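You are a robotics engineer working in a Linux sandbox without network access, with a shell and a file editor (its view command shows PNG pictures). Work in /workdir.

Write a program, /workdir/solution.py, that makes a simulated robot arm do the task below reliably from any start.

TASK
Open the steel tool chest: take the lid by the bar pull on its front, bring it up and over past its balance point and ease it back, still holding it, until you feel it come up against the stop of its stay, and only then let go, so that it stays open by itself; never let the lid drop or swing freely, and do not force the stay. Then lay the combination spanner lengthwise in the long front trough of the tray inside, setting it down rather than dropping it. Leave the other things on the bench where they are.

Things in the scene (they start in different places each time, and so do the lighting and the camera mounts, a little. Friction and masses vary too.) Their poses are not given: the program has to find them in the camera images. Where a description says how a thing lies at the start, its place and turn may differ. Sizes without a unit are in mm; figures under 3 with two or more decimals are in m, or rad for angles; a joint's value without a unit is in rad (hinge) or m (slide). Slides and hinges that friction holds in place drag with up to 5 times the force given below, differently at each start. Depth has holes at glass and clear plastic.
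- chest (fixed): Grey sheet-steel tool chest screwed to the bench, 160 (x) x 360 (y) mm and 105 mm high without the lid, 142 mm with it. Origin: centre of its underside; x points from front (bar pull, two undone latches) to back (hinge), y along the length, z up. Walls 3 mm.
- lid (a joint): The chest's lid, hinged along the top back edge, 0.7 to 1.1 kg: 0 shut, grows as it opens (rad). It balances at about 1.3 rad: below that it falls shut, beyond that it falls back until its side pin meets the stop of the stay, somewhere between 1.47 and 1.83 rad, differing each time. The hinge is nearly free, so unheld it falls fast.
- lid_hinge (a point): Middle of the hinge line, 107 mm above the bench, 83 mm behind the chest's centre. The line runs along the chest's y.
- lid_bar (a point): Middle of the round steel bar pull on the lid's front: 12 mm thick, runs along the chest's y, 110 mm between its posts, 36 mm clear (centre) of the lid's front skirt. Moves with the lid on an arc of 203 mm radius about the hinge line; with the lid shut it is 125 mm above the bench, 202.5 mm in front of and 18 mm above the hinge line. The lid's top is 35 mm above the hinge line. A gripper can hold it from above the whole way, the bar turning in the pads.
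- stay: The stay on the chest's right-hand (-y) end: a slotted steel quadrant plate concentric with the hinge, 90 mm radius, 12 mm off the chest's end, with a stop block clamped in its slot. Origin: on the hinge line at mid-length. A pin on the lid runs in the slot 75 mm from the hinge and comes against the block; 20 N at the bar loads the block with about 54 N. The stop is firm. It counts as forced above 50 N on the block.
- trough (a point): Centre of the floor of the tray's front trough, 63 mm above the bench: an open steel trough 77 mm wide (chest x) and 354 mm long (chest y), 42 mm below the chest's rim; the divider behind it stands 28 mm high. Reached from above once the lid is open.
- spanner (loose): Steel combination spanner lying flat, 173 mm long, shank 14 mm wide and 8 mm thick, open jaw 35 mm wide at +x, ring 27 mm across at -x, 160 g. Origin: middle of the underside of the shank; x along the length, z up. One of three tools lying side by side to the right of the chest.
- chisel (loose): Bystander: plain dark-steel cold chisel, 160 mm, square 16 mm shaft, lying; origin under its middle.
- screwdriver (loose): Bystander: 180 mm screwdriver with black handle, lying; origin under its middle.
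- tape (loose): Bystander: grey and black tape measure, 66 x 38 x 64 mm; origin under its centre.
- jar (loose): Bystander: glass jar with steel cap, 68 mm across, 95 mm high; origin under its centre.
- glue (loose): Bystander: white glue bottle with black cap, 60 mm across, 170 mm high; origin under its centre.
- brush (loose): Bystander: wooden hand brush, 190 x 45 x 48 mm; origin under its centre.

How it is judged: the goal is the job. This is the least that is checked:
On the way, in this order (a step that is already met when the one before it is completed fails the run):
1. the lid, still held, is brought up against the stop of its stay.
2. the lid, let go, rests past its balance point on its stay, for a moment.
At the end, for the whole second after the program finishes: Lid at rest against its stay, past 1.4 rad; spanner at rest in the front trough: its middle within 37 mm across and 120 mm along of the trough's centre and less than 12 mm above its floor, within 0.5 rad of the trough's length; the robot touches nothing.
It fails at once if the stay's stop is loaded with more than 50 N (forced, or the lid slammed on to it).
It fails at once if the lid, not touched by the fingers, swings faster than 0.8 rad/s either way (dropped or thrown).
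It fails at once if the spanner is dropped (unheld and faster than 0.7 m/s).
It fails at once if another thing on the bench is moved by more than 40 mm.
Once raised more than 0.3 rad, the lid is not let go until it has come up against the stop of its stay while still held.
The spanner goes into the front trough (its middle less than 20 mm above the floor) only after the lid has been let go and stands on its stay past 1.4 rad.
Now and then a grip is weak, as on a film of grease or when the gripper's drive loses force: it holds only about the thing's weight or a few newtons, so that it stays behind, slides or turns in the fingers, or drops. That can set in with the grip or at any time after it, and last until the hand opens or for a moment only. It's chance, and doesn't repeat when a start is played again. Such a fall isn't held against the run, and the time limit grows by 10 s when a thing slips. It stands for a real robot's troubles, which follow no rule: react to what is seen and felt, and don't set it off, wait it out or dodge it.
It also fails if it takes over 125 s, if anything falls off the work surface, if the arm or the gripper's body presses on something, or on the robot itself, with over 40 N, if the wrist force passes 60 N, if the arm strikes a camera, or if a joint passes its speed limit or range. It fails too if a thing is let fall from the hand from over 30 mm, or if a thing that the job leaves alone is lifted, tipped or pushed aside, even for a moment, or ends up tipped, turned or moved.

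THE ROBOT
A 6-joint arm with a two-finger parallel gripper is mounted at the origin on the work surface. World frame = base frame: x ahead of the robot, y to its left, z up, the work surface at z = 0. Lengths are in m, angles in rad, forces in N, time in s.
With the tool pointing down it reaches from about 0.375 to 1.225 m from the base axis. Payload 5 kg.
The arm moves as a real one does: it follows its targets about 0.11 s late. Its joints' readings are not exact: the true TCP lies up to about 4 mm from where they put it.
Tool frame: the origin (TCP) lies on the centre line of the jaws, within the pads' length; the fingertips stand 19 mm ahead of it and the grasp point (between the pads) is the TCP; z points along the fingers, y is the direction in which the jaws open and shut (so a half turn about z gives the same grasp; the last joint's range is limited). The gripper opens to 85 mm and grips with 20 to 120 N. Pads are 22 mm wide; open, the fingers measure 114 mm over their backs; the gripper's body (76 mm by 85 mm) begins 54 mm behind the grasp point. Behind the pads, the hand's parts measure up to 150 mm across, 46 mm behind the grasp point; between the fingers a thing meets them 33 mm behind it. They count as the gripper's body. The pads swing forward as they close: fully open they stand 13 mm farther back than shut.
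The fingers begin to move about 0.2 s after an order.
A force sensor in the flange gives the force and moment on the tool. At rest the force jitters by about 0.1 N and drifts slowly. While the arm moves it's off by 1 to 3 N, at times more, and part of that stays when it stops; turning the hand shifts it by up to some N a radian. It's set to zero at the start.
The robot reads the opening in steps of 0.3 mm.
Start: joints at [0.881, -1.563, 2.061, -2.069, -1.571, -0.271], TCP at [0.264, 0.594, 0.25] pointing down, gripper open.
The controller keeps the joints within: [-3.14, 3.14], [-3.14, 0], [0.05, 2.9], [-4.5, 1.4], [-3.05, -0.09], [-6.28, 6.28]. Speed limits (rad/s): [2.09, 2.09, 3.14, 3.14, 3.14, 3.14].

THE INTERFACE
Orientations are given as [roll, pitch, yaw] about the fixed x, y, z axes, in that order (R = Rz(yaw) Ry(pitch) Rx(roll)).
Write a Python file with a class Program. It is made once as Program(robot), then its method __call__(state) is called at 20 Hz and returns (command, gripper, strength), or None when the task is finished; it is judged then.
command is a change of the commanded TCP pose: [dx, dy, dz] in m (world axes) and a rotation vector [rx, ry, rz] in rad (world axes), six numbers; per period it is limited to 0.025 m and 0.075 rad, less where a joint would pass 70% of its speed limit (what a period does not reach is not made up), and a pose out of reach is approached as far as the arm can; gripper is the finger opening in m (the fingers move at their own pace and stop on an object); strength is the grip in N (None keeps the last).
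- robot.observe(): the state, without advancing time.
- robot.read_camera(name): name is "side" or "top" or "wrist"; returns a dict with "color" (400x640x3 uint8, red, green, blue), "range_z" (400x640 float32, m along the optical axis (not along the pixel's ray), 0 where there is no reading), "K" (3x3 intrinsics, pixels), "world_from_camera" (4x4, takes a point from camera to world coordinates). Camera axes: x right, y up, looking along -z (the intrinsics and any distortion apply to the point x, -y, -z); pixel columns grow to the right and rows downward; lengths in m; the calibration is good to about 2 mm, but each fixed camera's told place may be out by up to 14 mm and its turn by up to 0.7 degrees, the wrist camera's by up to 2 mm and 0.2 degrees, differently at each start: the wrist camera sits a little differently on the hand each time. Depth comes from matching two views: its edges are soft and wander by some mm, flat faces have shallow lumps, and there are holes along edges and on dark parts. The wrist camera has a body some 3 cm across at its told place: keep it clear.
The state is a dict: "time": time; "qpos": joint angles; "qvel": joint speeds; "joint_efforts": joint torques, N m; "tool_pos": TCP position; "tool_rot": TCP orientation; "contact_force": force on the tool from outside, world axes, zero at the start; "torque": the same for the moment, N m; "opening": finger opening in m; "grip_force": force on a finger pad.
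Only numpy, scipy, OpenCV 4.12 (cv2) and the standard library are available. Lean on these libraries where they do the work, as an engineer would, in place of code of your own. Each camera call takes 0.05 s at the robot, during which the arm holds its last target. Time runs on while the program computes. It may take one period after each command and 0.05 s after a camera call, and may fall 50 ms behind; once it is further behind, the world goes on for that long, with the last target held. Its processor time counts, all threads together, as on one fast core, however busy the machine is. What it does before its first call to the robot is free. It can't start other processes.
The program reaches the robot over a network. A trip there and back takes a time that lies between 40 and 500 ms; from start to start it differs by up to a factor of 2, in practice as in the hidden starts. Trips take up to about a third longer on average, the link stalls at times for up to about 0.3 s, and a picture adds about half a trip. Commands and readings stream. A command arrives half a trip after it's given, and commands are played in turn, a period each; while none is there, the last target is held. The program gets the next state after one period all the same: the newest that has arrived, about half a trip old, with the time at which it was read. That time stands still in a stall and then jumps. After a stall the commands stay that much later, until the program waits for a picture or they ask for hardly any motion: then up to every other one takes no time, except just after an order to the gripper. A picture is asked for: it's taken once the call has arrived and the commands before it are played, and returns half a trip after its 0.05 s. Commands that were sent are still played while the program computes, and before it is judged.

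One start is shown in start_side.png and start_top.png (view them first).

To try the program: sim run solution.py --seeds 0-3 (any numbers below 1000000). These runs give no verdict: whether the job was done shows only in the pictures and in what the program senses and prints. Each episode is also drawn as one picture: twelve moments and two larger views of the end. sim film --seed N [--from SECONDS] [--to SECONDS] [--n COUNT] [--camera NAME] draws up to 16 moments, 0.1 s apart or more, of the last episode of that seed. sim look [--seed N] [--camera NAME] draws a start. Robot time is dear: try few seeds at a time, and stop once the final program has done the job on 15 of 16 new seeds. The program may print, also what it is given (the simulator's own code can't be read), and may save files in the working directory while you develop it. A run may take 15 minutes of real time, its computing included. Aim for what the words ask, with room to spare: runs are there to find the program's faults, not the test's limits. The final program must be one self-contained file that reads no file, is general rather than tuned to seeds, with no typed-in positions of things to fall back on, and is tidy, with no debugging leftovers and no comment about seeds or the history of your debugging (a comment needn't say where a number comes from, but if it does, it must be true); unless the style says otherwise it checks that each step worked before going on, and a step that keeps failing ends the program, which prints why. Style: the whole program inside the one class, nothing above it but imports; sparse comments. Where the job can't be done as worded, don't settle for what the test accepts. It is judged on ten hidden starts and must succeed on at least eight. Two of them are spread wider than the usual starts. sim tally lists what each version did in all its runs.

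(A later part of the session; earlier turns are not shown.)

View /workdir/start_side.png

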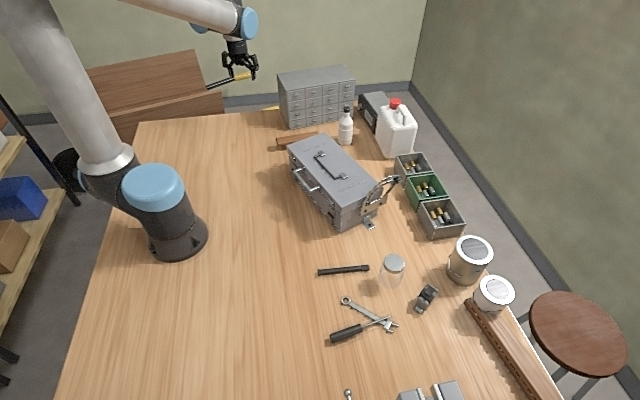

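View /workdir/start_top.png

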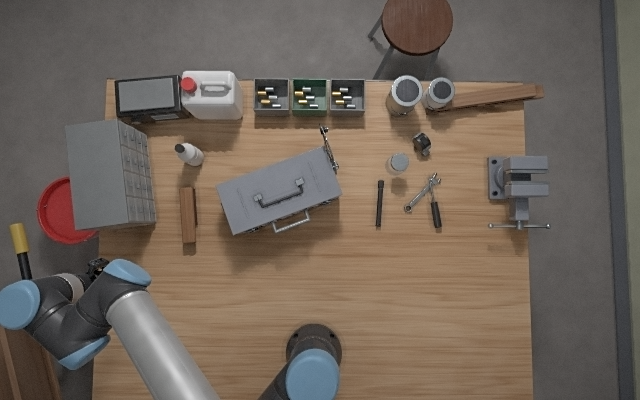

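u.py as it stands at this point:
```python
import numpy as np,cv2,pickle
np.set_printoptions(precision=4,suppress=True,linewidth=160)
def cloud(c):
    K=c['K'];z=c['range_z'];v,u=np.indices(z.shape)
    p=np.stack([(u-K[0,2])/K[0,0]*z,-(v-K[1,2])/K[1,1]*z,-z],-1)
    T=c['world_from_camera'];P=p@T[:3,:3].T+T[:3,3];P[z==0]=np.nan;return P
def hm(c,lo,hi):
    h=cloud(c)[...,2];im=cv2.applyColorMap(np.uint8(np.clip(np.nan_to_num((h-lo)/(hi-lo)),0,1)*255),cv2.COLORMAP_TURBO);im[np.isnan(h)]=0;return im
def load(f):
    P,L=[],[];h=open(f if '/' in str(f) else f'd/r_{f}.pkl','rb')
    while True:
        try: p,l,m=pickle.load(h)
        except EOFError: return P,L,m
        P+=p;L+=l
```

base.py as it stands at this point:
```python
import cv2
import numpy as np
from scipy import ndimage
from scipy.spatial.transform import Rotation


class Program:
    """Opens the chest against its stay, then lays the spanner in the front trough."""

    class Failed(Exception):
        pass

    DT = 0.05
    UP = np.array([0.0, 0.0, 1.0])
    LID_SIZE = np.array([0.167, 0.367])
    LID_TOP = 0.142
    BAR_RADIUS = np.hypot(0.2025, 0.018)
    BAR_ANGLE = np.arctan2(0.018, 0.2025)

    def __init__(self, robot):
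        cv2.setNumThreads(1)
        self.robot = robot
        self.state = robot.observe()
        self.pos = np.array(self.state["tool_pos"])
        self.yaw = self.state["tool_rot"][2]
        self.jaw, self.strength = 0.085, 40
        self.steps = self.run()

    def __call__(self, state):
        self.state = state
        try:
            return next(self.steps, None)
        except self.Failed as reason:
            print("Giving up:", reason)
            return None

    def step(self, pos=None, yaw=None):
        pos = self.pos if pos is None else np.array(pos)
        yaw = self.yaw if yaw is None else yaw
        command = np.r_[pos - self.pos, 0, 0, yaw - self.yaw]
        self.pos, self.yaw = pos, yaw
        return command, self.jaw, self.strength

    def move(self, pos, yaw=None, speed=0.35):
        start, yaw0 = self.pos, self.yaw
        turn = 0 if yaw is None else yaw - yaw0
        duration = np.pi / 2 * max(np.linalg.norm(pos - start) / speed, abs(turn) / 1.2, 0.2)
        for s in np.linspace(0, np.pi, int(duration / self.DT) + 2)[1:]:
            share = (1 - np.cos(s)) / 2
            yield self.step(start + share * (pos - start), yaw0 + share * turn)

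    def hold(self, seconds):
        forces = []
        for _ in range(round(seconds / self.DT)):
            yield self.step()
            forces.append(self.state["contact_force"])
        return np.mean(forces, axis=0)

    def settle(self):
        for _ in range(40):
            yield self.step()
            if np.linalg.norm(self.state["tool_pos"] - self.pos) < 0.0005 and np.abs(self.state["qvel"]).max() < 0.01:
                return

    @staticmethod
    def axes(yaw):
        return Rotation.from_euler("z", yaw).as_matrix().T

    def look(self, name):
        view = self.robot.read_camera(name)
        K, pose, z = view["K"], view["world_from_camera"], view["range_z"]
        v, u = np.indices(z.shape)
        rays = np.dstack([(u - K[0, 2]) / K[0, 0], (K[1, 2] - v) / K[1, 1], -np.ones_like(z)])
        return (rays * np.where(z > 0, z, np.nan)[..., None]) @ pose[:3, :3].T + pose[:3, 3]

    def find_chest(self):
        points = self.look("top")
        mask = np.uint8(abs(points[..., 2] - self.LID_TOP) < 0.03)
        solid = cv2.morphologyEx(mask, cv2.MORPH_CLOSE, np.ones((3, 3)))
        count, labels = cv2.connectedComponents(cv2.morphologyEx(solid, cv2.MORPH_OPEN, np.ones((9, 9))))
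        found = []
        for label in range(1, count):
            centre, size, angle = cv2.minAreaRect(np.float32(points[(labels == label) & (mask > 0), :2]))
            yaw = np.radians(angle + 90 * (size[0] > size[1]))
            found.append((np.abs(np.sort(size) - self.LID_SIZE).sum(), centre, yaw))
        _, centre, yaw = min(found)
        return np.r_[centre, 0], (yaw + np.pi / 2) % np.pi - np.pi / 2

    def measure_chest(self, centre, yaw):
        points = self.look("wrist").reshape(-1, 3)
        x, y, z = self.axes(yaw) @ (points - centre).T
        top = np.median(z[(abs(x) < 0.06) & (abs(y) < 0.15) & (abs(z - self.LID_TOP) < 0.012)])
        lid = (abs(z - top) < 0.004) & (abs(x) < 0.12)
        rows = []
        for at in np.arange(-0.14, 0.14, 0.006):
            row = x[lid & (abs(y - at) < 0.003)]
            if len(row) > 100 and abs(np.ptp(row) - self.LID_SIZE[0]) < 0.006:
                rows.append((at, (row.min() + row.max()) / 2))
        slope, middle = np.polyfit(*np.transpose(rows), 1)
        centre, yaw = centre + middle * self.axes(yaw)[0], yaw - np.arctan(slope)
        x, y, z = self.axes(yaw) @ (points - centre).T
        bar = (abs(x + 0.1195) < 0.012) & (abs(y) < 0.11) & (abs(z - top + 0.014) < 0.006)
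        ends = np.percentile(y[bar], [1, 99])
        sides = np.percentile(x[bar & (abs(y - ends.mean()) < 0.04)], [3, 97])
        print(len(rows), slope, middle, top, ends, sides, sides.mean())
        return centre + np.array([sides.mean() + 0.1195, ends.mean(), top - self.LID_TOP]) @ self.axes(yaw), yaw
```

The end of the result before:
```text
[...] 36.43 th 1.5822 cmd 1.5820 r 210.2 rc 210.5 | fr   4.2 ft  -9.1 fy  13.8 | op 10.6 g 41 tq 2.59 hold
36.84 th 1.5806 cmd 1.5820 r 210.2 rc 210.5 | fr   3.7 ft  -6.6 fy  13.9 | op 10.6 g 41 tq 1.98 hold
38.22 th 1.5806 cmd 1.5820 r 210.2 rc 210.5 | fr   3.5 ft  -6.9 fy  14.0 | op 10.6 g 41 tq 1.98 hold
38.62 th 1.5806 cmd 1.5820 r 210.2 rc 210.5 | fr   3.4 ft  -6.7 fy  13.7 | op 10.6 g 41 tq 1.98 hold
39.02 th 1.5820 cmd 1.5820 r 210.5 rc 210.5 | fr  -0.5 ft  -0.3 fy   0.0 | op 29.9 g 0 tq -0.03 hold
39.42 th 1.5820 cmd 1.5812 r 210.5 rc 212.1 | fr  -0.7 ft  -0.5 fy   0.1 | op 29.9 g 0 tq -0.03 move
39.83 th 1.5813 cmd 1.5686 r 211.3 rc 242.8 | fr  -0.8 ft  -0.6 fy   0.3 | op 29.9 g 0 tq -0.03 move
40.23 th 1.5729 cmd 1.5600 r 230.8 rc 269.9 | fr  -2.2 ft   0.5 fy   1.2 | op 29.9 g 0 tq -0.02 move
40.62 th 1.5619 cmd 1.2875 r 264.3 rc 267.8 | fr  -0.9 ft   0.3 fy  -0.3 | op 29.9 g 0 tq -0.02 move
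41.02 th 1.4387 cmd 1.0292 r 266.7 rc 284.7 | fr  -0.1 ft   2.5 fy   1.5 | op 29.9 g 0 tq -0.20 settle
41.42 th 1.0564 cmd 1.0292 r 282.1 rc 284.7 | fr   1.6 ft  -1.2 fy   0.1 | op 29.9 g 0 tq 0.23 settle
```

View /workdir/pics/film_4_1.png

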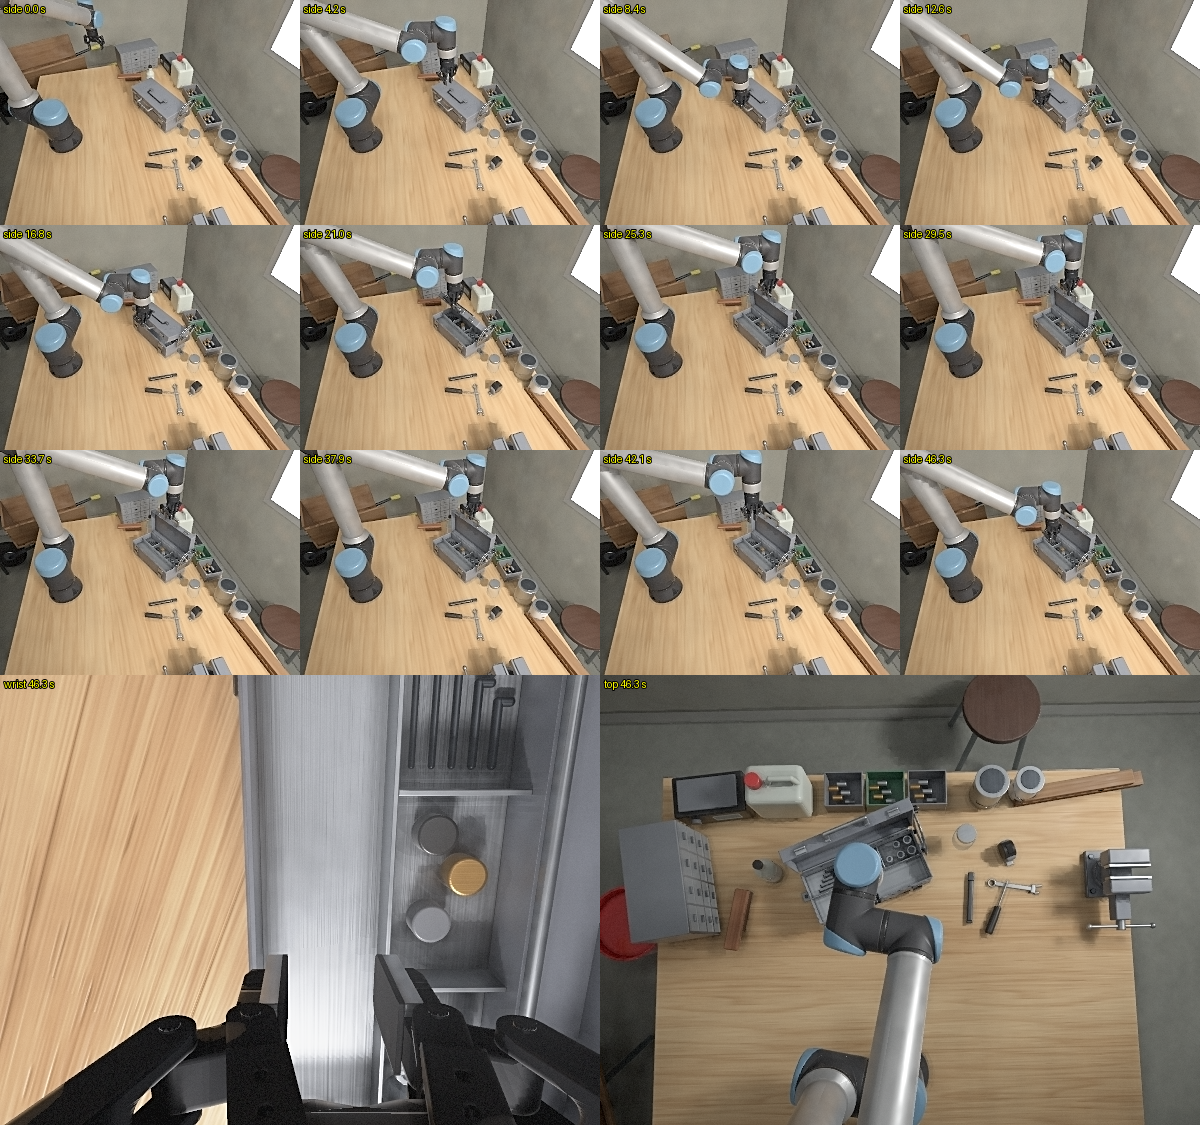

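```bash
cd /workdir; cat > solution.py <<'E'
import cv2
import numpy as np
from scipy import ndimage
from scipy.spatial.transform import Rotation


class Program:
    """Opens the chest against its stay, then lays the spanner in the front trough."""

    class Failed(Exception):
        pass

    DT = 0.05
    UP = np.array([0.0, 0.0, 1.0])
    TIP = 0.019
    JAW = 0.028
    MIN_REACH = 0.39
    OVER_LID = 0.40
    OVER_RIM = 0.17
    GIVE = 6e-5  # m/s that the hand yields per N
    LEAD = 0.0011  # how far the target may run ahead of the last reading while feeling for contact

    LID_SIZE = np.array([0.167, 0.367])
    LID_TOP = 0.142
    HINGE = np.array([0.083, 0.0, 0.107])
    BAR = HINGE + [-0.2025, 0.0, 0.018]
    BAR_ARM = np.hypot(0.2025, 0.018)
    BAR_PHASE = np.arctan2(0.018, 0.2025)
    BAR_ROLL = 0.0055  # m that the bar rolls down the pads per rad of lid
    STOP_RANGE = (1.44, 1.90)
    TROUGH = np.array([-0.0385, 0.0, 0.063])

    # Boxes round the hand as it holds the spanner: x from, x to, half width, height over the bench.
    HAND = (
        (-0.011, 0.011, 0.023, 0.004),
        (-0.011, 0.011, 0.029, 0.012),
        (-0.015, 0.015, 0.047, 0.038),
        (-0.020, 0.020, 0.057, 0.056),
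        (-0.020, 0.020, 0.068, 0.074),
        (-0.038, 0.038, 0.043, 0.069),
        (0.000, 0.085, 0.040, 0.118),
        (-0.060, 0.060, 0.060, 0.170),
    )

    def __init__(self, robot):
        cv2.setNumThreads(1)
        self.robot = robot
        self.state = robot.observe()
        self.pos = np.array(self.state["tool_pos"])
        self.yaw = self.state["tool_rot"][2]
        self.jaw, self.strength = self.JAW, 20
        self.camera_error = 0.0
        self.chest = self.chest_yaw = None
        self.steps = self.run()

    def __call__(self, state):
        self.state = state
        try:
            return next(self.steps, None)
        except self.Failed as reason:
            self.say(f"giving up: {reason}")
            return None

    def say(self, text):
        print(f"{self.state['time']:5.1f} s: {text}")

    def run(self):
        view = self.look("top")
        if not (self.find_chest(view) or self.find_chest(self.look("side"))):
            raise self.Failed("the chest is not to be seen")
        places = self.spanner_candidates(view)
        yield from self.survey_chest()
        yield from self.open_lid()
        yield from self.stow_spanner(places)

    # Geometry

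    @staticmethod
    def axes(yaw):
        """The axes of a frame turned about z, as rows."""
        return Rotation.from_euler("z", yaw).as_matrix().T

    def from_chest(self, points):
        return self.chest + np.asarray(points) @ self.axes(self.chest_yaw)

    def to_chest(self, points):
        return (points - self.chest) @ self.axes(self.chest_yaw).T

    def nearest_yaw(self, yaw):
        """The closest hand yaw that gives the same grasp and spares the last joint's range."""
        current = np.clip(self.yaw, -np.pi, np.pi)
        return yaw + np.pi * np.round((current - yaw) / np.pi)

    def reachable(self, pos, least=MIN_REACH):
        return np.r_[pos[:2] * max(1, least / np.hypot(*pos[:2])), pos[2]]

    def arc_directions(self, angle):
        """World directions at the bar: away from the hinge, and towards opening."""
        c, s = np.cos(angle + self.BAR_PHASE), np.sin(angle + self.BAR_PHASE)
        return np.array([[-c, 0, s], [s, 0, c]]) @ self.axes(self.chest_yaw)

    def arc_angle(self, points):
        x, _, z = (self.to_chest(points) - self.HINGE).T
        return np.arctan2(z, -x) - self.BAR_PHASE

    def bar_at(self, angle):
        return self.from_chest(self.HINGE) + self.BAR_ARM * self.arc_directions(angle)[0]

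    @staticmethod
    def on_spanner(x, y, margin=0.0):
        y = abs(y)
        ring = abs(np.hypot(x + 0.072, y) - 0.0105) < 0.003 + margin
        shank = (abs(x) < 0.060 + margin) & (y < 0.007 + margin)
        head = (abs(x - 0.062) < 0.009 + margin) & (y < 0.014 + margin)
        prongs = (abs(x - 0.077) < 0.010 + margin) & (abs(y - 0.012) < 0.005 + margin)
        return ring | shank | head | prongs

    # Motion

    def step(self, pos=None, yaw=None):
        pos = self.pos if pos is None else pos
        yaw = self.yaw if yaw is None else yaw
        command = np.r_[pos - self.pos, 0, 0, yaw - self.yaw]
        self.pos, self.yaw = pos, yaw
        return command, self.jaw, self.strength

    def ramp(self, seconds):
        """Eases from 0 to 1, at a peak rate of 1 / seconds."""
        count = int(np.pi / 2 * max(seconds, 0.2) / self.DT) + 2
        return (1 - np.cos(np.linspace(0, np.pi, count))) / 2

    def move(self, pos, yaw=None, speed=0.35, carrying=False):
        start, start_yaw = self.pos, self.yaw
        turn = 0 if yaw is None else yaw - start_yaw
        length = np.linalg.norm(pos - start)
        least = min(self.MIN_REACH, np.hypot(*start[:2]), np.hypot(*pos[:2]))
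        for share in self.ramp(max(length / speed, np.sqrt(length), abs(turn) / 1.2))[1:]:
            if carrying and not self.holding():
                return
            yield self.step(self.reachable(start + share * (pos - start), least), start_yaw + share * turn)

    def move_to_height(self, z, **options):
        yield from self.move(np.r_[self.pos[:2], z], **options)

    def travel(self, pos, yaw=None):
        """Goes up first, or down last, and comes to rest."""
        if pos[2] > self.pos[2] + 0.005:
            yield from self.move_to_height(pos[2])
        yield from self.move(np.r_[pos[:2], self.pos[2]], yaw)
        if pos[2] < self.pos[2] - 0.005:
            yield from self.move(pos)
        yield from self.settle()

    def settle(self):
        for _ in range(40):
            yield self.step()
            still = np.abs(self.state["qvel"]).max() < 0.01
            if still and np.linalg.norm(self.state["tool_pos"] - self.pos) < 0.0004:
                return
        if still and not self.holding():
            self.pos = np.array(self.state["tool_pos"])

    def hold(self, seconds):
        """Stays put and returns the mean force."""
        forces = []
        for _ in range(round(seconds / self.DT)):
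            yield self.step()
            forces.append(self.state["contact_force"])
        return np.mean(forces, axis=0)

    def creep(self, direction, speed, lead=LEAD):
        """The next advance towards a contact, bounded so that delay on the link cannot build up force."""
        ahead = (self.pos - self.state["tool_pos"]) @ direction
        return np.clip(lead - ahead, 0, speed * self.DT) * direction

    def touch_down(self, lowest):
        """Lowers the hand on to a support and returns the height at which it was met, or None."""
        yield from self.settle()
        zero = yield from self.hold(0.2)
        for _ in range(240):
            if self.state["contact_force"][2] - zero[2] > 4:
                return self.state["tool_pos"][2]
            if self.pos[2] < lowest:
                break
            yield self.step(self.pos + self.creep(-self.UP, 0.004))
        return None

    def holding(self):
        return self.jaw == 0 and self.state["opening"] > 0.006

    def grip(self, strength, width):
        self.jaw, self.strength = 0.0, strength
        for _ in range(40):
            yield self.step()
            if self.state["opening"] < width + 0.002:
                break
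        yield from self.hold(0.3)
        return abs(self.state["opening"] - width) < 0.004

    def release(self):
        self.jaw = self.JAW
        for _ in range(60):
            yield self.step()
            if self.state["opening"] > self.JAW - 0.002:
                return
        raise self.Failed("the fingers do not open")

    # Vision

    def look(self, name):
        """A picture with its world points; those on the hand are kept apart."""
        view = dict(self.robot.read_camera(name))
        K, pose, z = view["K"], np.array(view["world_from_camera"]), view["range_z"]
        if name == "wrist":
            pose[:3, 3] -= self.camera_error * self.axes(self.yaw)[1]
        v, u = np.indices(z.shape)
        rays = np.dstack([(u - K[0, 2]) / K[0, 0], (K[1, 2] - v) / K[1, 1], -np.ones_like(z)])
        points = (rays * z[..., None]) @ pose[:3, :3].T + pose[:3, 3]
        near = (z > 0) & (z < 0.17)
        view.update(pose=pose, points=points, hand=points[near])
        points[(z == 0) | (cv2.dilate(np.uint8(near), np.ones((13, 13))) > 0)] = np.nan
        return view

    def calibrate_wrist_camera(self, view):
        """Takes the camera's sideways error from the pads, which stand evenly about the tool axis."""
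        side = self.axes(self.yaw)[1]
        x, y, z = self.axes(self.yaw) @ (view["hand"] - self.state["tool_pos"]).T
        pads = (abs(x) < 0.014) & (abs(y) < 0.022) & (abs(z) < 0.014)
        left, right = y[pads & (y > 0)], y[pads & (y < 0)]
        if min(len(left), len(right)) > 100:
            error = np.clip((np.percentile(left, 2) + np.percentile(right, 75)) / 2, -0.003, 0.003)
            self.camera_error += error
            view["points"] -= error * side

    def find_chest(self, view):
        points = view["points"]
        level = abs(points[..., 2] - self.LID_TOP) < 0.03
        mask = cv2.morphologyEx(np.uint8(level), cv2.MORPH_CLOSE, np.ones((3, 3)))
        count, labels = cv2.connectedComponents(cv2.morphologyEx(mask, cv2.MORPH_OPEN, np.ones((9, 9))))
        best = 0.08
        for label in range(1, count):
            centre, size, angle = cv2.minAreaRect(np.float32(points[(labels == label) & level, :2]))
            misfit = np.abs(np.sort(size) - self.LID_SIZE).sum()
            if misfit < best:
                best, self.chest = misfit, np.r_[centre, 0]
                yaw = np.radians(angle + 90 * (size[0] > size[1]))
                bearing = np.arctan2(centre[1], centre[0])
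                self.chest_yaw = yaw + np.pi * np.round((bearing - yaw) / np.pi)
        return self.chest is not None

    def measure_chest(self, view):
        """Refines the chest's pose from the lid's long edges and the bar."""
        points = view["points"].reshape(-1, 3)
        points = points[abs(points[:, 2] - self.LID_TOP) < 0.03]
        x, y, z = self.to_chest(points).T
        middle = (abs(x) < 0.06) & (abs(y) < 0.15)
        if middle.sum() < 1000:
            return False
        top = np.median(z[middle])
        lid = (abs(z - top) < 0.004) & (abs(x) < 0.13)
        rows = [(at, x[lid & (abs(y - at) < 0.003)]) for at in np.arange(-0.14, 0.14, 0.006)]
        midline = [(at, (row.min() + row.max()) / 2) for at, row in rows
                   if len(row) > 100 and abs(np.ptp(row) - self.LID_SIZE[0]) < 0.007]
        if len(midline) < 15:
            return False
        slope, shift = np.polyfit(*np.transpose(midline), 1)
        self.chest = self.from_chest([shift, 0, top - self.LID_TOP])
        self.chest_yaw -= np.arctan(slope)

        x, y, z = (self.to_chest(points) - self.BAR).T
        bar = (abs(x) < 0.012) & (abs(y) < 0.12) & (abs(z - 0.003) < 0.006)
        if bar.sum() < 300:
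            return False
        ends = np.percentile(y[bar], [1, 99])
        self.chest = self.from_chest([0, ends.mean(), 0])
        return np.ptp(ends) > 0.105

    def measure_lid(self):
        """The lid's angle, from where the bar stands on its arc."""
        for x in (0.0, -0.04):
            yield from self.travel(self.from_chest([x, -0.03, self.OVER_LID]))
            points = self.look("wrist")["points"].reshape(-1, 3)
            back, along, up = (self.to_chest(points) - self.HINGE).T
            bar = (abs(np.hypot(back, up) - self.BAR_ARM) < 0.01) & (abs(along) < 0.045) & (up > 0.01) & (back < 0.1)
            if bar.sum() > 100:
                return np.median(self.arc_angle(points[bar]))
        raise self.Failed("the lid's bar is not to be seen")

    def match_spanner(self, view, evidence, centre, span, cell, count=1):
        """The best fits (score, place, yaw) of the spanner's outline to an image, in the level plane through centre."""
        corner = centre - [span, span, 0]
        plane = np.array([[cell, 0, 0, 0], [0, cell, 0, 0], [*corner, 1]]).T
        warp = view["K"] @ np.diag([1, -1, -1]) @ np.linalg.inv(view["pose"])[:3] @ plane
        flat = cv2.warpPerspective(np.float32(evidence), warp, (int(2 * span / cell),) * 2,
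                                   flags=cv2.INTER_LINEAR | cv2.WARP_INVERSE_MAP)
        half = int(0.1 / cell)
        y, x = np.mgrid[-half:half + 1, -half:half + 1] * cell
        yaws, scores = np.radians(np.arange(0, 360, 5)), []
        for yaw in yaws:
            local = (x + 1j * y) * np.exp(-1j * yaw)
            inside, edge, around = (self.on_spanner(local.real, local.imag, m) for m in (0, 0.003, 0.010))
            around &= ~edge
            template = np.float32(inside / inside.sum() - around / around.sum())
            scores.append(cv2.matchTemplate(flat, template, cv2.TM_CCORR))
        scores = np.array(scores)
        best, fits = scores.max(axis=0), []
        for _ in range(count):
            _, score, _, (col, row) = cv2.minMaxLoc(best)
            place = corner + cell * np.array([col + half, row + half, 0])
            fits.append((score, place, yaws[scores[:, row, col].argmax()]))
            cv2.circle(best, (col, row), half, -1, cv2.FILLED)
        return fits

    def spanner_candidates(self, view):
        """Places where a fixed camera sees bright steel of the right shape on the wood."""
        red, _, blue = np.float32(view["color"]).transpose(2, 0, 1) + 1
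        low = ~(abs(view["points"][..., 2]) > 0.04)
        tint = blue / red
        grey = np.clip((tint - np.median(tint[low]) - 0.08) / 0.15, 0, 1)
        bright = np.clip((blue / np.median(blue[low]) - 0.6) / 0.4, 0, 1)
        return [fit[1] for fit in self.match_spanner(view, grey * bright * low, self.chest, 0.85, 0.004, count=3)]

    def find_spanner(self, near, floor):
        """Wrist picture: the fit's score, the spanner's origin and yaw, and all points with their height over the floor."""
        view = self.look("wrist")
        points = view["points"]
        ground = points[::3, ::3].reshape(-1, 3)
        ground = ground[np.linalg.norm(ground[:, :2] - near[:2], axis=1) < 0.2]
        basis, plane = np.c_[ground[:, :2], np.ones(len(ground))], np.array([0, 0, floor])
        for band in (0.008, 0.003, 0.002):
            fit = abs(ground[:, 2] - basis @ plane) < band
            plane = np.linalg.lstsq(basis[fit], ground[fit, 2], rcond=None)[0]
        points[..., 2] -= points[..., :2] @ plane[:2] + plane[2]
        steel = abs(points[..., 2] - 0.008) < 0.0038
        score, place, yaw = self.match_spanner(view, steel, np.r_[near[:2], plane @ [*near[:2], 1] + 0.008], 0.3, 0.0025)[0]
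        x, y, _ = self.axes(yaw) @ (points[steel] - place).T
        shank = (abs(x) < 0.048) & (abs(y) < 0.013)
        if shank.sum() > 200:
            slope, shift = np.polyfit(x[shank], y[shank], 1)
            place, yaw = place + shift * self.axes(yaw)[1], yaw + np.arctan(slope)
        place[2] = plane @ [*place[:2], 1]
        return score, place, yaw, points[points[..., 2] > 0.004]

    # The lid

    def survey_chest(self):
        for _ in range(3):
            yield from self.travel(self.reachable(self.from_chest([-0.07, -0.03, 0.3])), self.chest_yaw + np.pi / 2)
            view = self.look("wrist")
            self.calibrate_wrist_camera(view)
            if self.measure_chest(view):
                return
        raise self.Failed("the lid and its bar could not be measured")

    def open_lid(self):
        angle = 0.0
        for _ in range(4):
            at_stop = False
            zero = yield from self.take_bar(angle)
            if zero is not None:
                yield from self.swing_lid(angle, max(self.STOP_RANGE[0], angle - 0.06), zero)
                at_stop = yield from self.feel_for_stop(zero)
            yield from self.release()
            yield from self.move_to_height(self.OVER_LID, speed=0.2)
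            angle = yield from self.measure_lid()
            if at_stop and angle > 1.4:
                self.say(f"the lid stands on its stay at {angle:.2f} rad")
                return
            self.say(f"lost the bar; the lid is at {angle:.2f} rad")
            angle = angle if angle > 0.1 else 0.0
        raise self.Failed("the lid could not be brought to its stop")

    def take_bar(self, angle):
        """Grips the bar and centres the hand on it. Returns the free hand's force reading, or None on a miss."""
        bar = self.bar_at(angle) - 0.004 * self.UP
        back = self.axes(self.chest_yaw)[0]
        yield from self.move(np.r_[bar[:2], self.pos[2]], self.chest_yaw + np.pi / 2)
        yield from self.move(bar, speed=0.18)
        yield from self.settle()
        zero = yield from self.hold(0.25)
        if not (yield from self.grip(20, 0.012)):
            return None
        for _ in range(4):
            push = ((yield from self.hold(0.15)) - zero) @ back
            if abs(push) < 4:
                break
            yield self.step(self.pos + np.clip(push / 18000, -0.0015, 0.0015) * back)
            yield from self.hold(0.6)
        if angle == 0:
            self.chest = self.chest + self.pos - bar
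        self.strength = 40
        yield from self.hold(0.2)
        return zero

    def give_way(self, zero):
        """A step that relieves the forces which the hinge would have to take."""
        outward = self.arc_directions(self.arc_angle(self.state["tool_pos"]))[0]
        directions = np.array([outward, self.axes(self.chest_yaw)[1]])
        force = directions @ (self.state["contact_force"] - zero)
        # Yielding farther outwards would draw the pads off the bar.
        if np.linalg.norm(self.pos - self.from_chest(self.HINGE)) > self.BAR_ARM + 0.002 + 0.005 * outward[2]:
            force[0] = min(force[0], 0)
        return self.GIVE * self.DT * force @ directions

    def swing_lid(self, start, end, zero):
        angles = start + (end - start) * self.ramp(max(abs(end - start) / 0.25, 1))
        path = [self.bar_at(angle) + self.BAR_ROLL * min(angle, 1.1) * self.UP for angle in angles]
        for advance in np.diff(path, axis=0):
            if not self.holding() or start < end < self.arc_angle(self.pos):
                break
            yield self.step(self.pos + advance + self.give_way(zero))
        yield from self.hold(0.4)

    def feel_for_stop(self, zero):
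        """Eases the lid back until the push needed rises, and stays, above the pads' drag. False if the bar is lost."""
        pushes = []
        while self.holding():
            angle = self.arc_angle(self.pos)
            if angle > self.STOP_RANGE[1]:
                raise self.Failed("the stay's stop was not felt")
            onward = self.arc_directions(angle)[1]
            pushes.append((zero - self.state["contact_force"]) @ onward)
            drag = min(np.median(pushes[-60:-15]), 4.5) if len(pushes) > 30 else 3.0
            if np.mean(pushes[-2:]) > drag + 1.8:
                yield from self.hold(0.5)
                push = (zero - (yield from self.hold(0.3))) @ onward
                if push > drag + 3:
                    self.say(f"felt the stop at {angle:.2f} rad, pushing {push:.1f} N")
                    return True
            yield self.step(self.pos + self.creep(onward, 0.004) + self.give_way(zero))
        return False

    # The spanner

    def stow_spanner(self, places):
        for _ in range(6):
            place, yaw, points = yield from self.locate_spanner(places)
            offset, hand_yaw, slide = self.plan_pick(place, yaw, points)
            grasp = place + offset * self.axes(yaw)[0]
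            height = yield from self.take_spanner(grasp, hand_yaw)
            if height is None:
                self.say("missed the spanner")
            elif slide is not None:
                self.say("sliding the spanner out from under another tool")
                yield from self.slide_spanner(place, *slide)
            else:
                yield from self.carry_spanner(offset * np.cos(yaw - hand_yaw), height)
            places = [self.pos]
            yield from self.release()
            yield from self.move_to_height(0.28, speed=0.25)
            if np.all(abs(self.to_chest(self.pos)[:2]) < [0.1, 0.27]) and (yield from self.spanner_in_trough()):
                return
        raise self.Failed("the spanner could not be laid in the trough")

    def locate_spanner(self, places):
        for camera in (None, "side", "top"):
            if camera:
                yield from self.travel(self.reachable(self.from_chest([-0.1, 0.25, self.OVER_LID])))
                places = self.spanner_candidates(self.look(camera))
            for near in places:
                yield from self.travel(self.reachable(np.r_[near[:2], self.OVER_LID]))
                score, place, yaw, wide = self.find_spanner(near, 0.0)
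                if score < 0.4:
                    continue
                hand_yaw = self.nearest_yaw(yaw)
                over = place - 0.025 * self.axes(hand_yaw)[0]
                x, y, _ = self.to_chest(over)
                over[2] = 0.35 if x > -0.04 and abs(y) < 0.29 else 0.25
                yield from self.move(self.reachable(over), hand_yaw)
                yield from self.settle()
                score, place, yaw, close = self.find_spanner(place, 0.0)
                if score > 0.55:
                    return place, yaw, np.vstack([close, wide[wide[:, 2] > 0.03]])
        raise self.Failed("the spanner is not to be seen lying flat on the bench")

    def obstacle_maps(self, points, cell, half):
        """Distance maps in the spanner's frame: to raised thin shafts, to all else, and to what reaches each hand box."""
        index = np.round(points[:, :2] / cell).astype(int) + half
        keep = np.all((index >= 0) & (index <= 2 * half), axis=1)
        height = np.zeros((2 * half + 1,) * 2)
        np.maximum.at(height, tuple(index[keep].T), points[keep, 2])
        x, y = np.mgrid[-half:half + 1, -half:half + 1] * cell
        height[self.on_spanner(x, y, 0.005) & (height < 0.0125)] = 0

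        def sizeable(mask, cells=6):
            labels, _ = ndimage.label(mask, np.ones((3, 3)))
            return mask & (np.bincount(labels.ravel())[labels] >= cells)

        def distance(mask):
            return ndimage.distance_transform_edt(~mask, cell) if mask.any() else np.ones(mask.shape)

        raised = height > 0.0115
        bulky = distance(distance(~ndimage.binary_closing(raised)) > 0.0065) < 0.012
        shaft = distance(sizeable(raised & ~bulky & (height < 0.022), 25))
        rest = distance(sizeable((height > 0) & (bulky | (shaft > 0.005))))
        return shaft, rest, [distance(sizeable(height > box[3])) for box in self.HAND]

    def plan_pick(self, place, yaw, points):
        """Chooses the grasp's offset along the shank, the hand's yaw and, if a shaft lies over the spanner, a slide."""
        cell, half = 0.002, 140
        shaft, rest, hand_maps = self.obstacle_maps((points - [*place[:2], 0]) @ self.axes(yaw).T, cell, half)

        # Plane points are complex numbers; shifts and turns are indexed by path and by step along it.
        def clearance(distances, outline):
            at = (shifts[..., None] + np.exp(1j * turns)[..., None] * outline) / cell
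            return ndimage.map_coordinates(distances, [at.real + half, at.imag + half], order=0, mode="nearest").min(-1)

        def shortfall(gap, wanted):
            return np.maximum.accumulate(np.clip(1 - gap / wanted, 0, 1) ** 2, axis=-1)

        x, y = np.mgrid[-0.09:0.0901:0.002, -0.02:0.0201:0.002]
        body = ndimage.binary_fill_holes(self.on_spanner(x, y, 0.001))
        outline = (x + 1j * y)[body & ~ndimage.binary_erosion(body)]
        shifts = turns = cost = np.zeros((1, 1))
        covered = clearance(shaft, outline).item() < 0.003
        if covered:
            heading, curve = np.meshgrid(np.radians(np.arange(0, 360, 20)), [0, -6, 6])
            lengths = np.arange(0, 0.145, 0.006)
            shifts, turns = np.outer(np.exp(1j * heading), lengths), np.outer(curve, lengths)
            cost = (4 * lengths + 0.3 * abs(turns)
                    + 20 * np.clip(1 - clearance(shaft, outline) / 0.014, 0, 1) ** 2
                    + 10 * shortfall(clearance(rest, outline), 0.010)
                    + 2 * shortfall(clearance(shaft, outline[outline.real < -0.057]), 0.004)
                    + shortfall(clearance(shaft, outline[outline.real > 0.052]), 0.004))

        options = []
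        for flipped in (0, 1):
            hand_yaw = self.nearest_yaw(yaw) - flipped * np.copysign(np.pi, self.yaw)
            for offset in np.arange(-0.04, 0.041, 0.008):
                total = cost + 25 * abs(offset) * (0.3 if covered else 1) + 0.5 * flipped
                tightest = 1.0
                for (x0, x1, width, _), distances in zip(self.HAND, hand_maps):
                    corners = np.array([x0, x1, x1, x0]) + 1j * width * np.array([1, 1, -1, -1])
                    box = np.linspace(corners, np.roll(corners, 1), 8, endpoint=False).ravel()
                    gap = clearance(distances, offset + box * np.cos(hand_yaw - yaw))
                    total = total + 10 * shortfall(gap, 0.010)
                    tightest = min(tightest, gap[0, 0])
                if tightest > 0:
                    options.append((total.min(), offset, hand_yaw, total.argmin()))
        if not options:
            raise self.Failed("there is no room for the hand at the spanner")
        _, offset, hand_yaw, best = min(options)
        if not covered:
            return offset, hand_yaw, None
        shift = shifts.flat[best] * np.exp(1j * yaw)
        if shift == 0:
            raise self.Failed("the spanner cannot be freed without moving another tool")
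        return offset, hand_yaw, (np.array([shift.real, shift.imag, 0]), turns.flat[best])

    def take_spanner(self, grasp, yaw):
        """Feels for the bench and grips just above it. Returns the TCP's height over the bench as seen, or None."""
        expected = grasp[2] + self.TIP
        yield from self.move(np.r_[grasp[:2], self.pos[2]], yaw)
        yield from self.move_to_height(expected + 0.004, speed=0.22)
        bench = yield from self.touch_down(expected - 0.006)
        if bench is None:
            return None
        yield from self.move_to_height(bench + 0.0018)
        if not (yield from self.grip(50, 0.014)):
            return None
        return self.pos[2] - grasp[2]

    def slide_spanner(self, place, shift, turn):
        """Moves the spanner along the bench, pressed lightly on to it."""
        arm, start_yaw = self.pos - place, self.yaw
        zero = yield from self.hold(0.2)
        for share in self.ramp(max(np.linalg.norm(shift) / 0.04, 0.8)):
            if not self.holding():
                break
            pos = place + share * shift + arm @ self.axes(share * turn)
            pos[2] = self.pos[2] + self.GIVE * self.DT * (self.state["contact_force"][2] - zero[2] - 2)
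            yield self.step(pos, start_yaw + share * turn)

    def carry_spanner(self, offset, height):
        """Turns the spanner clear of the lid and the stay, brings it over the trough and sets it down."""
        yaw = self.nearest_yaw(self.chest_yaw + np.pi / 2)
        beside = self.reachable(self.from_chest([-0.08, -0.31, self.OVER_RIM]))
        # The knuckles need more room at the high front wall than at the low divider.
        goal = self.from_chest(self.TROUGH + [0.003, 0, height]) + offset * self.axes(yaw)[0]
        yield from self.move_to_height(self.OVER_RIM, speed=0.15, carrying=True)
        yield from self.move(beside, speed=0.25, carrying=True)
        yield from self.move(beside, yaw, carrying=True)
        yield from self.move(np.r_[goal[:2], self.OVER_RIM], speed=0.25, carrying=True)
        yield from self.move(goal + 0.005 * self.UP, speed=0.1, carrying=True)
        floor = (yield from self.touch_down(goal[2] - 0.006)) if self.holding() else None
        if not self.holding():
            self.say("the spanner slipped from the fingers")
        elif floor is None:
            raise self.Failed("the trough's floor was not felt")
        else:
            yield from self.move_to_height(floor)

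    def spanner_in_trough(self):
        trough = self.from_chest(self.TROUGH)
        yaw = self.nearest_yaw(self.chest_yaw + np.pi / 2)
        for along in (-0.03, -0.10, 0.04):
            yield from self.travel(np.r_[trough[:2], 0.28] + along * self.axes(yaw)[0], yaw)
            score, place, _, _ = self.find_spanner(trough, trough[2])
            x, y, _ = self.to_chest(place) - self.TROUGH
            if score > 0.5 and abs(x) < 0.035 and abs(y) < 0.11:
                self.say(f"the spanner lies in the trough, {x * 1000:.0f} mm across and {y * 1000:.0f} mm along")
                return True
        return False
E
cat >> dbg.py <<'E'
    @property
    def hinge(s): return None if s.chest is None else s.from_chest(s.HINGE)
    def find_spanner(s, *a):
        t = _tm.process_time(); r = super().find_spanner(*a); s.say('  fit %.2f %s %.2f (%.2fs)' % (r[0], r[1], r[2], _tm.process_time() - t)); return r
    def plan_pick(s, *a):
        t = _tm.process_time(); r = super().plan_pick(*a); s.say('  plan %.3f %.2f %s (%.2fs)' % (*r, _tm.process_time() - t)); return r
    def touch_down(s, low):
        r = yield from super().touch_down(low); s.say('  touch %s' % (r and round((r - low - .006) * 1e3, 1))); return r
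    def take_bar(s, a):
        c = s.chest.copy(); r = yield from super().take_bar(a)
        s.say('  bar cam %.1f shift %.1f f %s' % (s.camera_error * 1e3, (s.chest - c) @ s.axes(s.chest_yaw)[0] * 1e3, None if r is None else np.round(s.axes(s.chest_yaw) @ (s.state['contact_force'] - r), 1))); return r
E
cat > a3.py <<'E'
from u import *
from solution import Program
import glob,time
class Rb:
    def __init__(s,c): s.c=c
    def observe(s): return s.c['st']
    def read_camera(s,n): return s.c
if __name__=='__main__':
 for f in sorted(glob.glob('d/p1*')):
  p,l=pickle.load(open(f,'rb'))
  for c in p[:2]:
    g=Program(Rb(c));v=g.look(c['name']);t=time.time();print(g.find_chest(v),g.chest,g.chest_yaw,g.spanner_candidates(v),time.time()-t)
  w=[c for c in p if c['name']=='wrist']
  for c in w:
    g=Program(Rb(c));g.calibrate_wrist_camera(g.look('wrist'));print('cam',g.camera_error)
  for c in w[2:]:
    g=Program(Rb(c));t=time.time();r=g.find_spanner(np.array([.55,-.33,0]),0);print(r[:3],time.time()-t);print(g.plan_pick(*r[1:]),time.time()-t)
 c=dict(p[0]);ims=[]
 K=c['K'];v,u=np.indices((400,640));T=c['world_from_camera'];d=np.dstack([(u-K[0,2])/K[0,0],(K[1,2]-v)/K[1,1],-np.ones(u.shape)])@T[2,:3]
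 z=-T[2,3]/d;z[(u<110)|(u>490)|(v<122)]=2.5;c['range_z']=z
 for i in list(range(1,7))+list(range(8,32)):
    im=cv2.imread(f'pics/look_{i}.png');c['color']=im[...,::-1].copy();g=Program(Rb(c));g.chest=np.array([.55,.1,0])
    for k,q in enumerate(g.spanner_candidates(g.look('top'))):
        a=K@np.diag([1,-1,-1])@(np.linalg.inv(T)@[*q,1])[:3];cv2.circle(im,(int(a[0]/a[2]),int(a[1]/a[2])),6,[(0,255,0),(0,255,255),(0,0,255)][k],2)
    ims.append(im[110:290,230:510])
 cv2.imwrite('z.png',np.vstack([np.hstack(ims[k:k+5]) for k in range(0,30,5)]))
E
python3 a3.py
```

View /workdir/z.png

```text
True [0.523  0.1663 0.    ] 0.33366958350489984 [array([ 0.569 , -0.2997,  0.    ]), array([0.793 , 0.8203, 0.    ]), array([0.985 , 0.3523, 0.    ])] 0.2092897891998291
True [0.5219 0.1603 0.    ] 0.3208751584169139 [array([ 0.5679, -0.2977,  0.    ]), array([ 0.9439, -0.5177,  0.    ]), array([0.9639, 0.3303, 0.    ])] 0.13105344772338867
cam 0.0009135364727684316
cam 0.0009461129646649059
cam 0.0009113279271288121
cam 0.0009361987635729263
cam 0.0009609723301382839
(0.8032289743423462, array([ 0.5681, -0.2829,  0.0011]), np.float64(4.057993278973787)) 0.06504583358764648
(np.float64(0.016), np.float64(0.9164006253839938), None) 0.10933399200439453
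(0.6731517314910889, array([ 0.5673, -0.2849,  0.0004]), np.float64(4.060261508213216)) 0.06708860397338867
(np.float64(0.016), np.float64(0.918668854623423), None) 0.10391068458557129
(0.864250898361206, array([ 0.5677, -0.2852, -0.0002]), np.float64(4.066686701034564)) 0.06397485733032227
(np.float64(0.0), np.float64(0.9250940474447713), None) 0.09562563896179199
True [0.5878 0.0939 0.    ] 0.3884024707540448 [array([ 0.5578, -0.3641,  0.    ]), array([0.7058, 0.6999, 0.    ]), array([ 0.9378, -0.6481,  0.    ])] 0.15151166915893555
True [0.5981 0.0721 0.    ] 0.35805045709992533 [array([ 0.5681, -0.3859,  0.    ]), array([ 0.6721, -0.0779,  0.    ]), array([0.9721, 0.2061, 0.    ])] 0.1303396224975586
cam 0.0015846576042130899
cam 0.0015713569393077977
cam 0.0015342236053720757
cam 0.0015911606864818266
cam 0.0015685286786802704
(0.8015880584716797, array([ 0.5671, -0.3749, -0.0019]), np.float64(4.567019176091303)) 0.06240057945251465
(np.float64(0.008), np.float64(1.4254265225015095), (array([ 0.0342, -0.0113,  0.    ]), np.float64(0.0))) 0.425750732421875
(0.849767804145813, array([ 0.5669, -0.3774, -0.0017]), np.float64(4.549741071949758)) 0.06233382225036621
(np.float64(0.008), np.float64(1.408148418359965), (array([ 0.034 , -0.0119,  0.    ]), np.float64(0.0))) 0.3602457046508789
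(0.8395148515701294, array([ 0.5678, -0.3776, -0.0017]), np.float64(4.5520756660849)) 0.06547021865844727
(np.float64(0.0), np.float64(1.4104830124951073), (array([ 0.0326, -0.0265,  0.    ]), np.float64(0.0))) 0.37796545028686523
```

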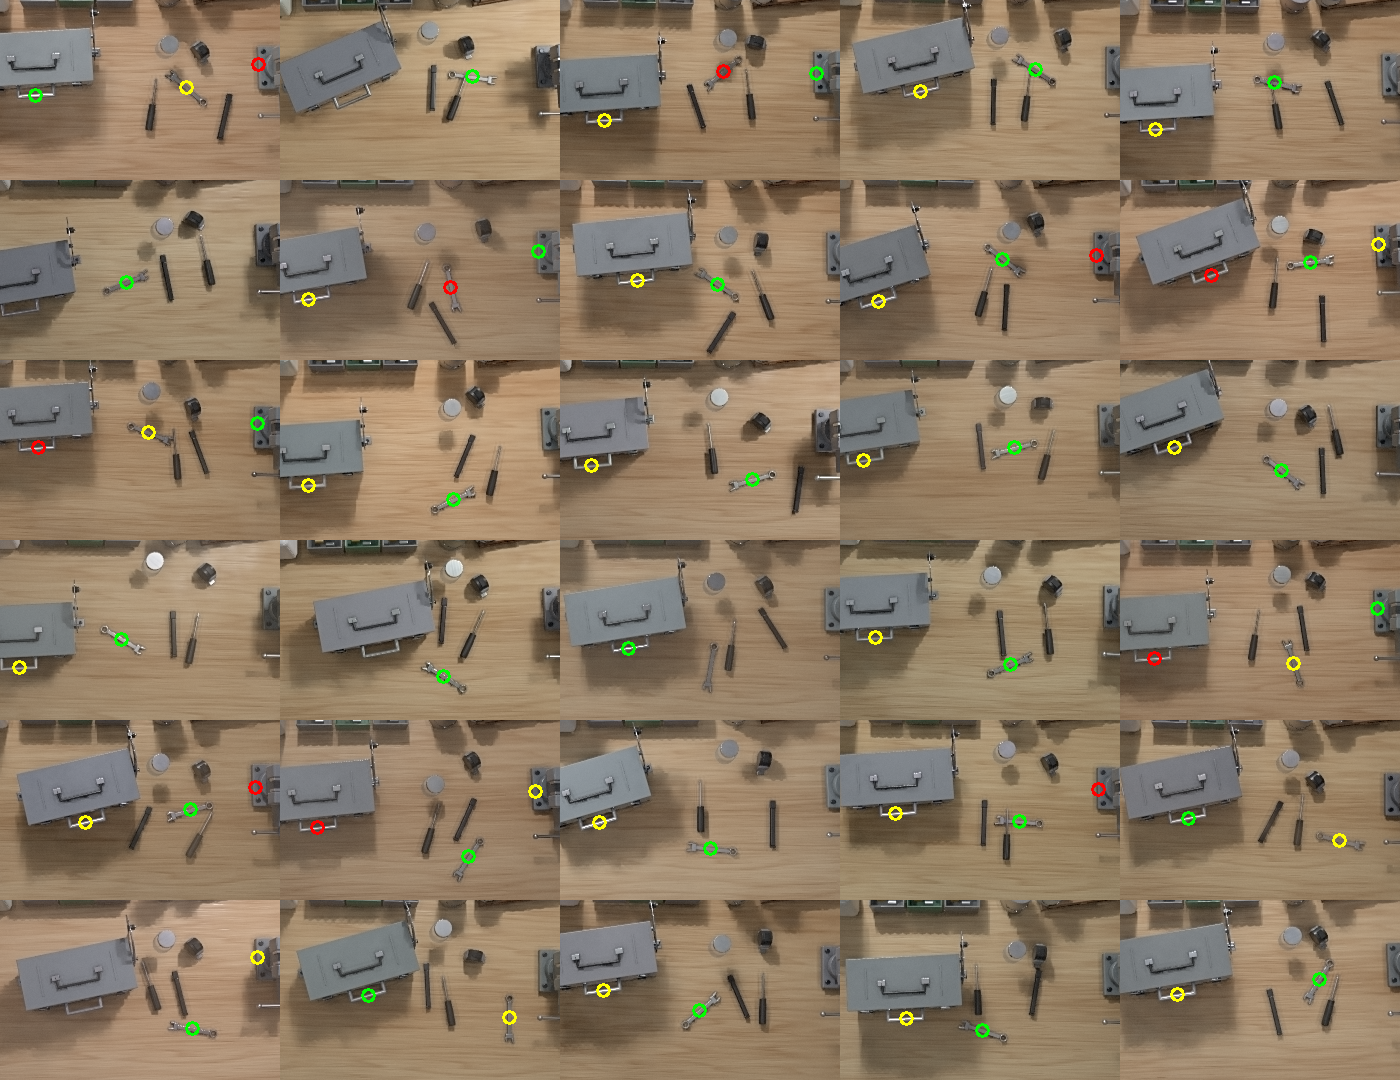

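```bash
cd /workdir; python3 - <<'E'
s=open('solution.py').read()
a=s.index('        """Places where a fixed'); b=s.index('    def find_spanner')
s=s[:a]+'''        """Places where a fixed camera sees something grey and slightly raised that has the right shape."""
        red, _, blue = np.float32(view["color"]).transpose(2, 0, 1) + 1
        height = np.nan_to_num(view["points"][..., 2])
        low = ndimage.binary_erosion(abs(height) < 0.04, iterations=3)
        mm = np.uint8(np.clip(height * 1000 + 100, 0, 255))
        raised = np.clip((np.float32(mm) - cv2.medianBlur(mm, 25)) / 6, -1, 1)
        tint = blue / red
        grey = np.clip((tint - np.median(tint[low]) - 0.04) / 0.15, 0, 1)
        bright = np.clip((blue / np.median(blue[low]) - 0.55) / 0.35, 0, 1)
        evidence = (grey + raised) / 2 * bright * low
        return [place for _, place, _ in self.match_spanner(view, evidence, self.chest, 0.9, 0.004, count=3)]

'''+s[b:]
open('solution.py','w').write(s)
E
cat >> dbg.py <<'E'
    def match_spanner(s, *a, **k):
        r = super().match_spanner(*a, **k)
        if k: s.say('  cand ' + ' '.join('%.2f %s' % (q[0], q[1][:2]) for q in r))
        return r
E
cat solution.py dbg.py > dev.py; sim run dev.py --seeds 0-1
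```

```text
seed 0: ran (83.95 s, 0.42 s of it while the program computed)
  peaks (forces smoothed over 0.04 s; joint_speed as a share of its limit): {'wrist_N': 36.03, 'joint_speed': 0.36}
  printed:
      0.0 s:   cand 0.65 [ 0.5346 -0.364 ] 0.46 [ 0.6026 -0.624 ] 0.23 [ 0.5746 -0.26  ]
    d/r_26827.pkl
      8.7 s:   bar cam -0.3 shift 0.0 f [ 1.8  0.1 -0.6]
     52.7 s: felt the stop at 1.76 rad, pushing 7.7 N
     55.4 s: the lid stands on its stay at 1.74 rad
     58.8 s:   fit 0.86 [ 0.5295 -0.3564  0.0002] 0.85 (0.08s)
     61.0 s:   fit 0.85 [ 0.53   -0.3568 -0.0001] 0.86 (0.07s)
     61.0 s:   plan 0.000 0.86 None (0.04s)
     66.9 s:   touch -0.6
     78.4 s:   touch 0.7
     81.9 s:   fit 0.80 [0.5777 0.1497 0.0629] 1.62 (0.08s)
     81.9 s: the spanner lies in the trough, 2 mm across and -3 mm along
seed 1: ran (76.56 s, 0.78 s of it while the program computed)
  peaks (forces smoothed over 0.04 s; joint_speed as a share of its limit): {'wrist_N': 33.33, 'joint_speed': 0.37}
  printed:
      0.0 s:   cand 0.65 [ 0.5598 -0.3621] 0.57 [ 0.5238 -0.2261] 0.29 [0.6758 0.6139]
    d/r_99426.pkl
     10.4 s:   bar cam 1.6 shift -0.8 f [-0.9  1.1  1.2]
     35.0 s: felt the stop at 1.58 rad, pushing 8.8 N
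     37.5 s: the lid stands on its stay at 1.57 rad
     40.4 s:   fit 0.80 [ 0.5681 -0.3772 -0.002 ] 4.56 (0.07s)
     42.2 s:   fit 0.84 [ 0.5685 -0.3773 -0.0016] 4.55 (0.07s)
     42.2 s:   plan 0.000 1.41 (array([ 0.0279, -0.0228,  0.    ]), np.float64(0.0)) (0.25s)
     47.4 s:   touch 0.9
     48.6 s: sliding the spanner out from under another tool
     53.8 s:   fit 0.85 [ 0.5962 -0.3975 -0.0018] 4.55 (0.06s)
     55.6 s:   fit 0.87 [ 0.5961 -0.4    -0.0015] 4.56 (0.07s)
     55.6 s:   plan 0.000 1.41 None (0.04s)
     60.5 s:   touch 0.9
     71.5 s:   touch -0.1
     74.5 s:   fit 0.85 [0.5614 0.069  0.0615] 5.09 (0.08s)
     74.5 s: the spanner lies in the trough, 3 mm across and -1 mm along
seed 0 drawn, picture: /workdir/pics/film_6_0.png
seed 1 drawn, picture: /workdir/pics/film_6_1.png
2 run
```

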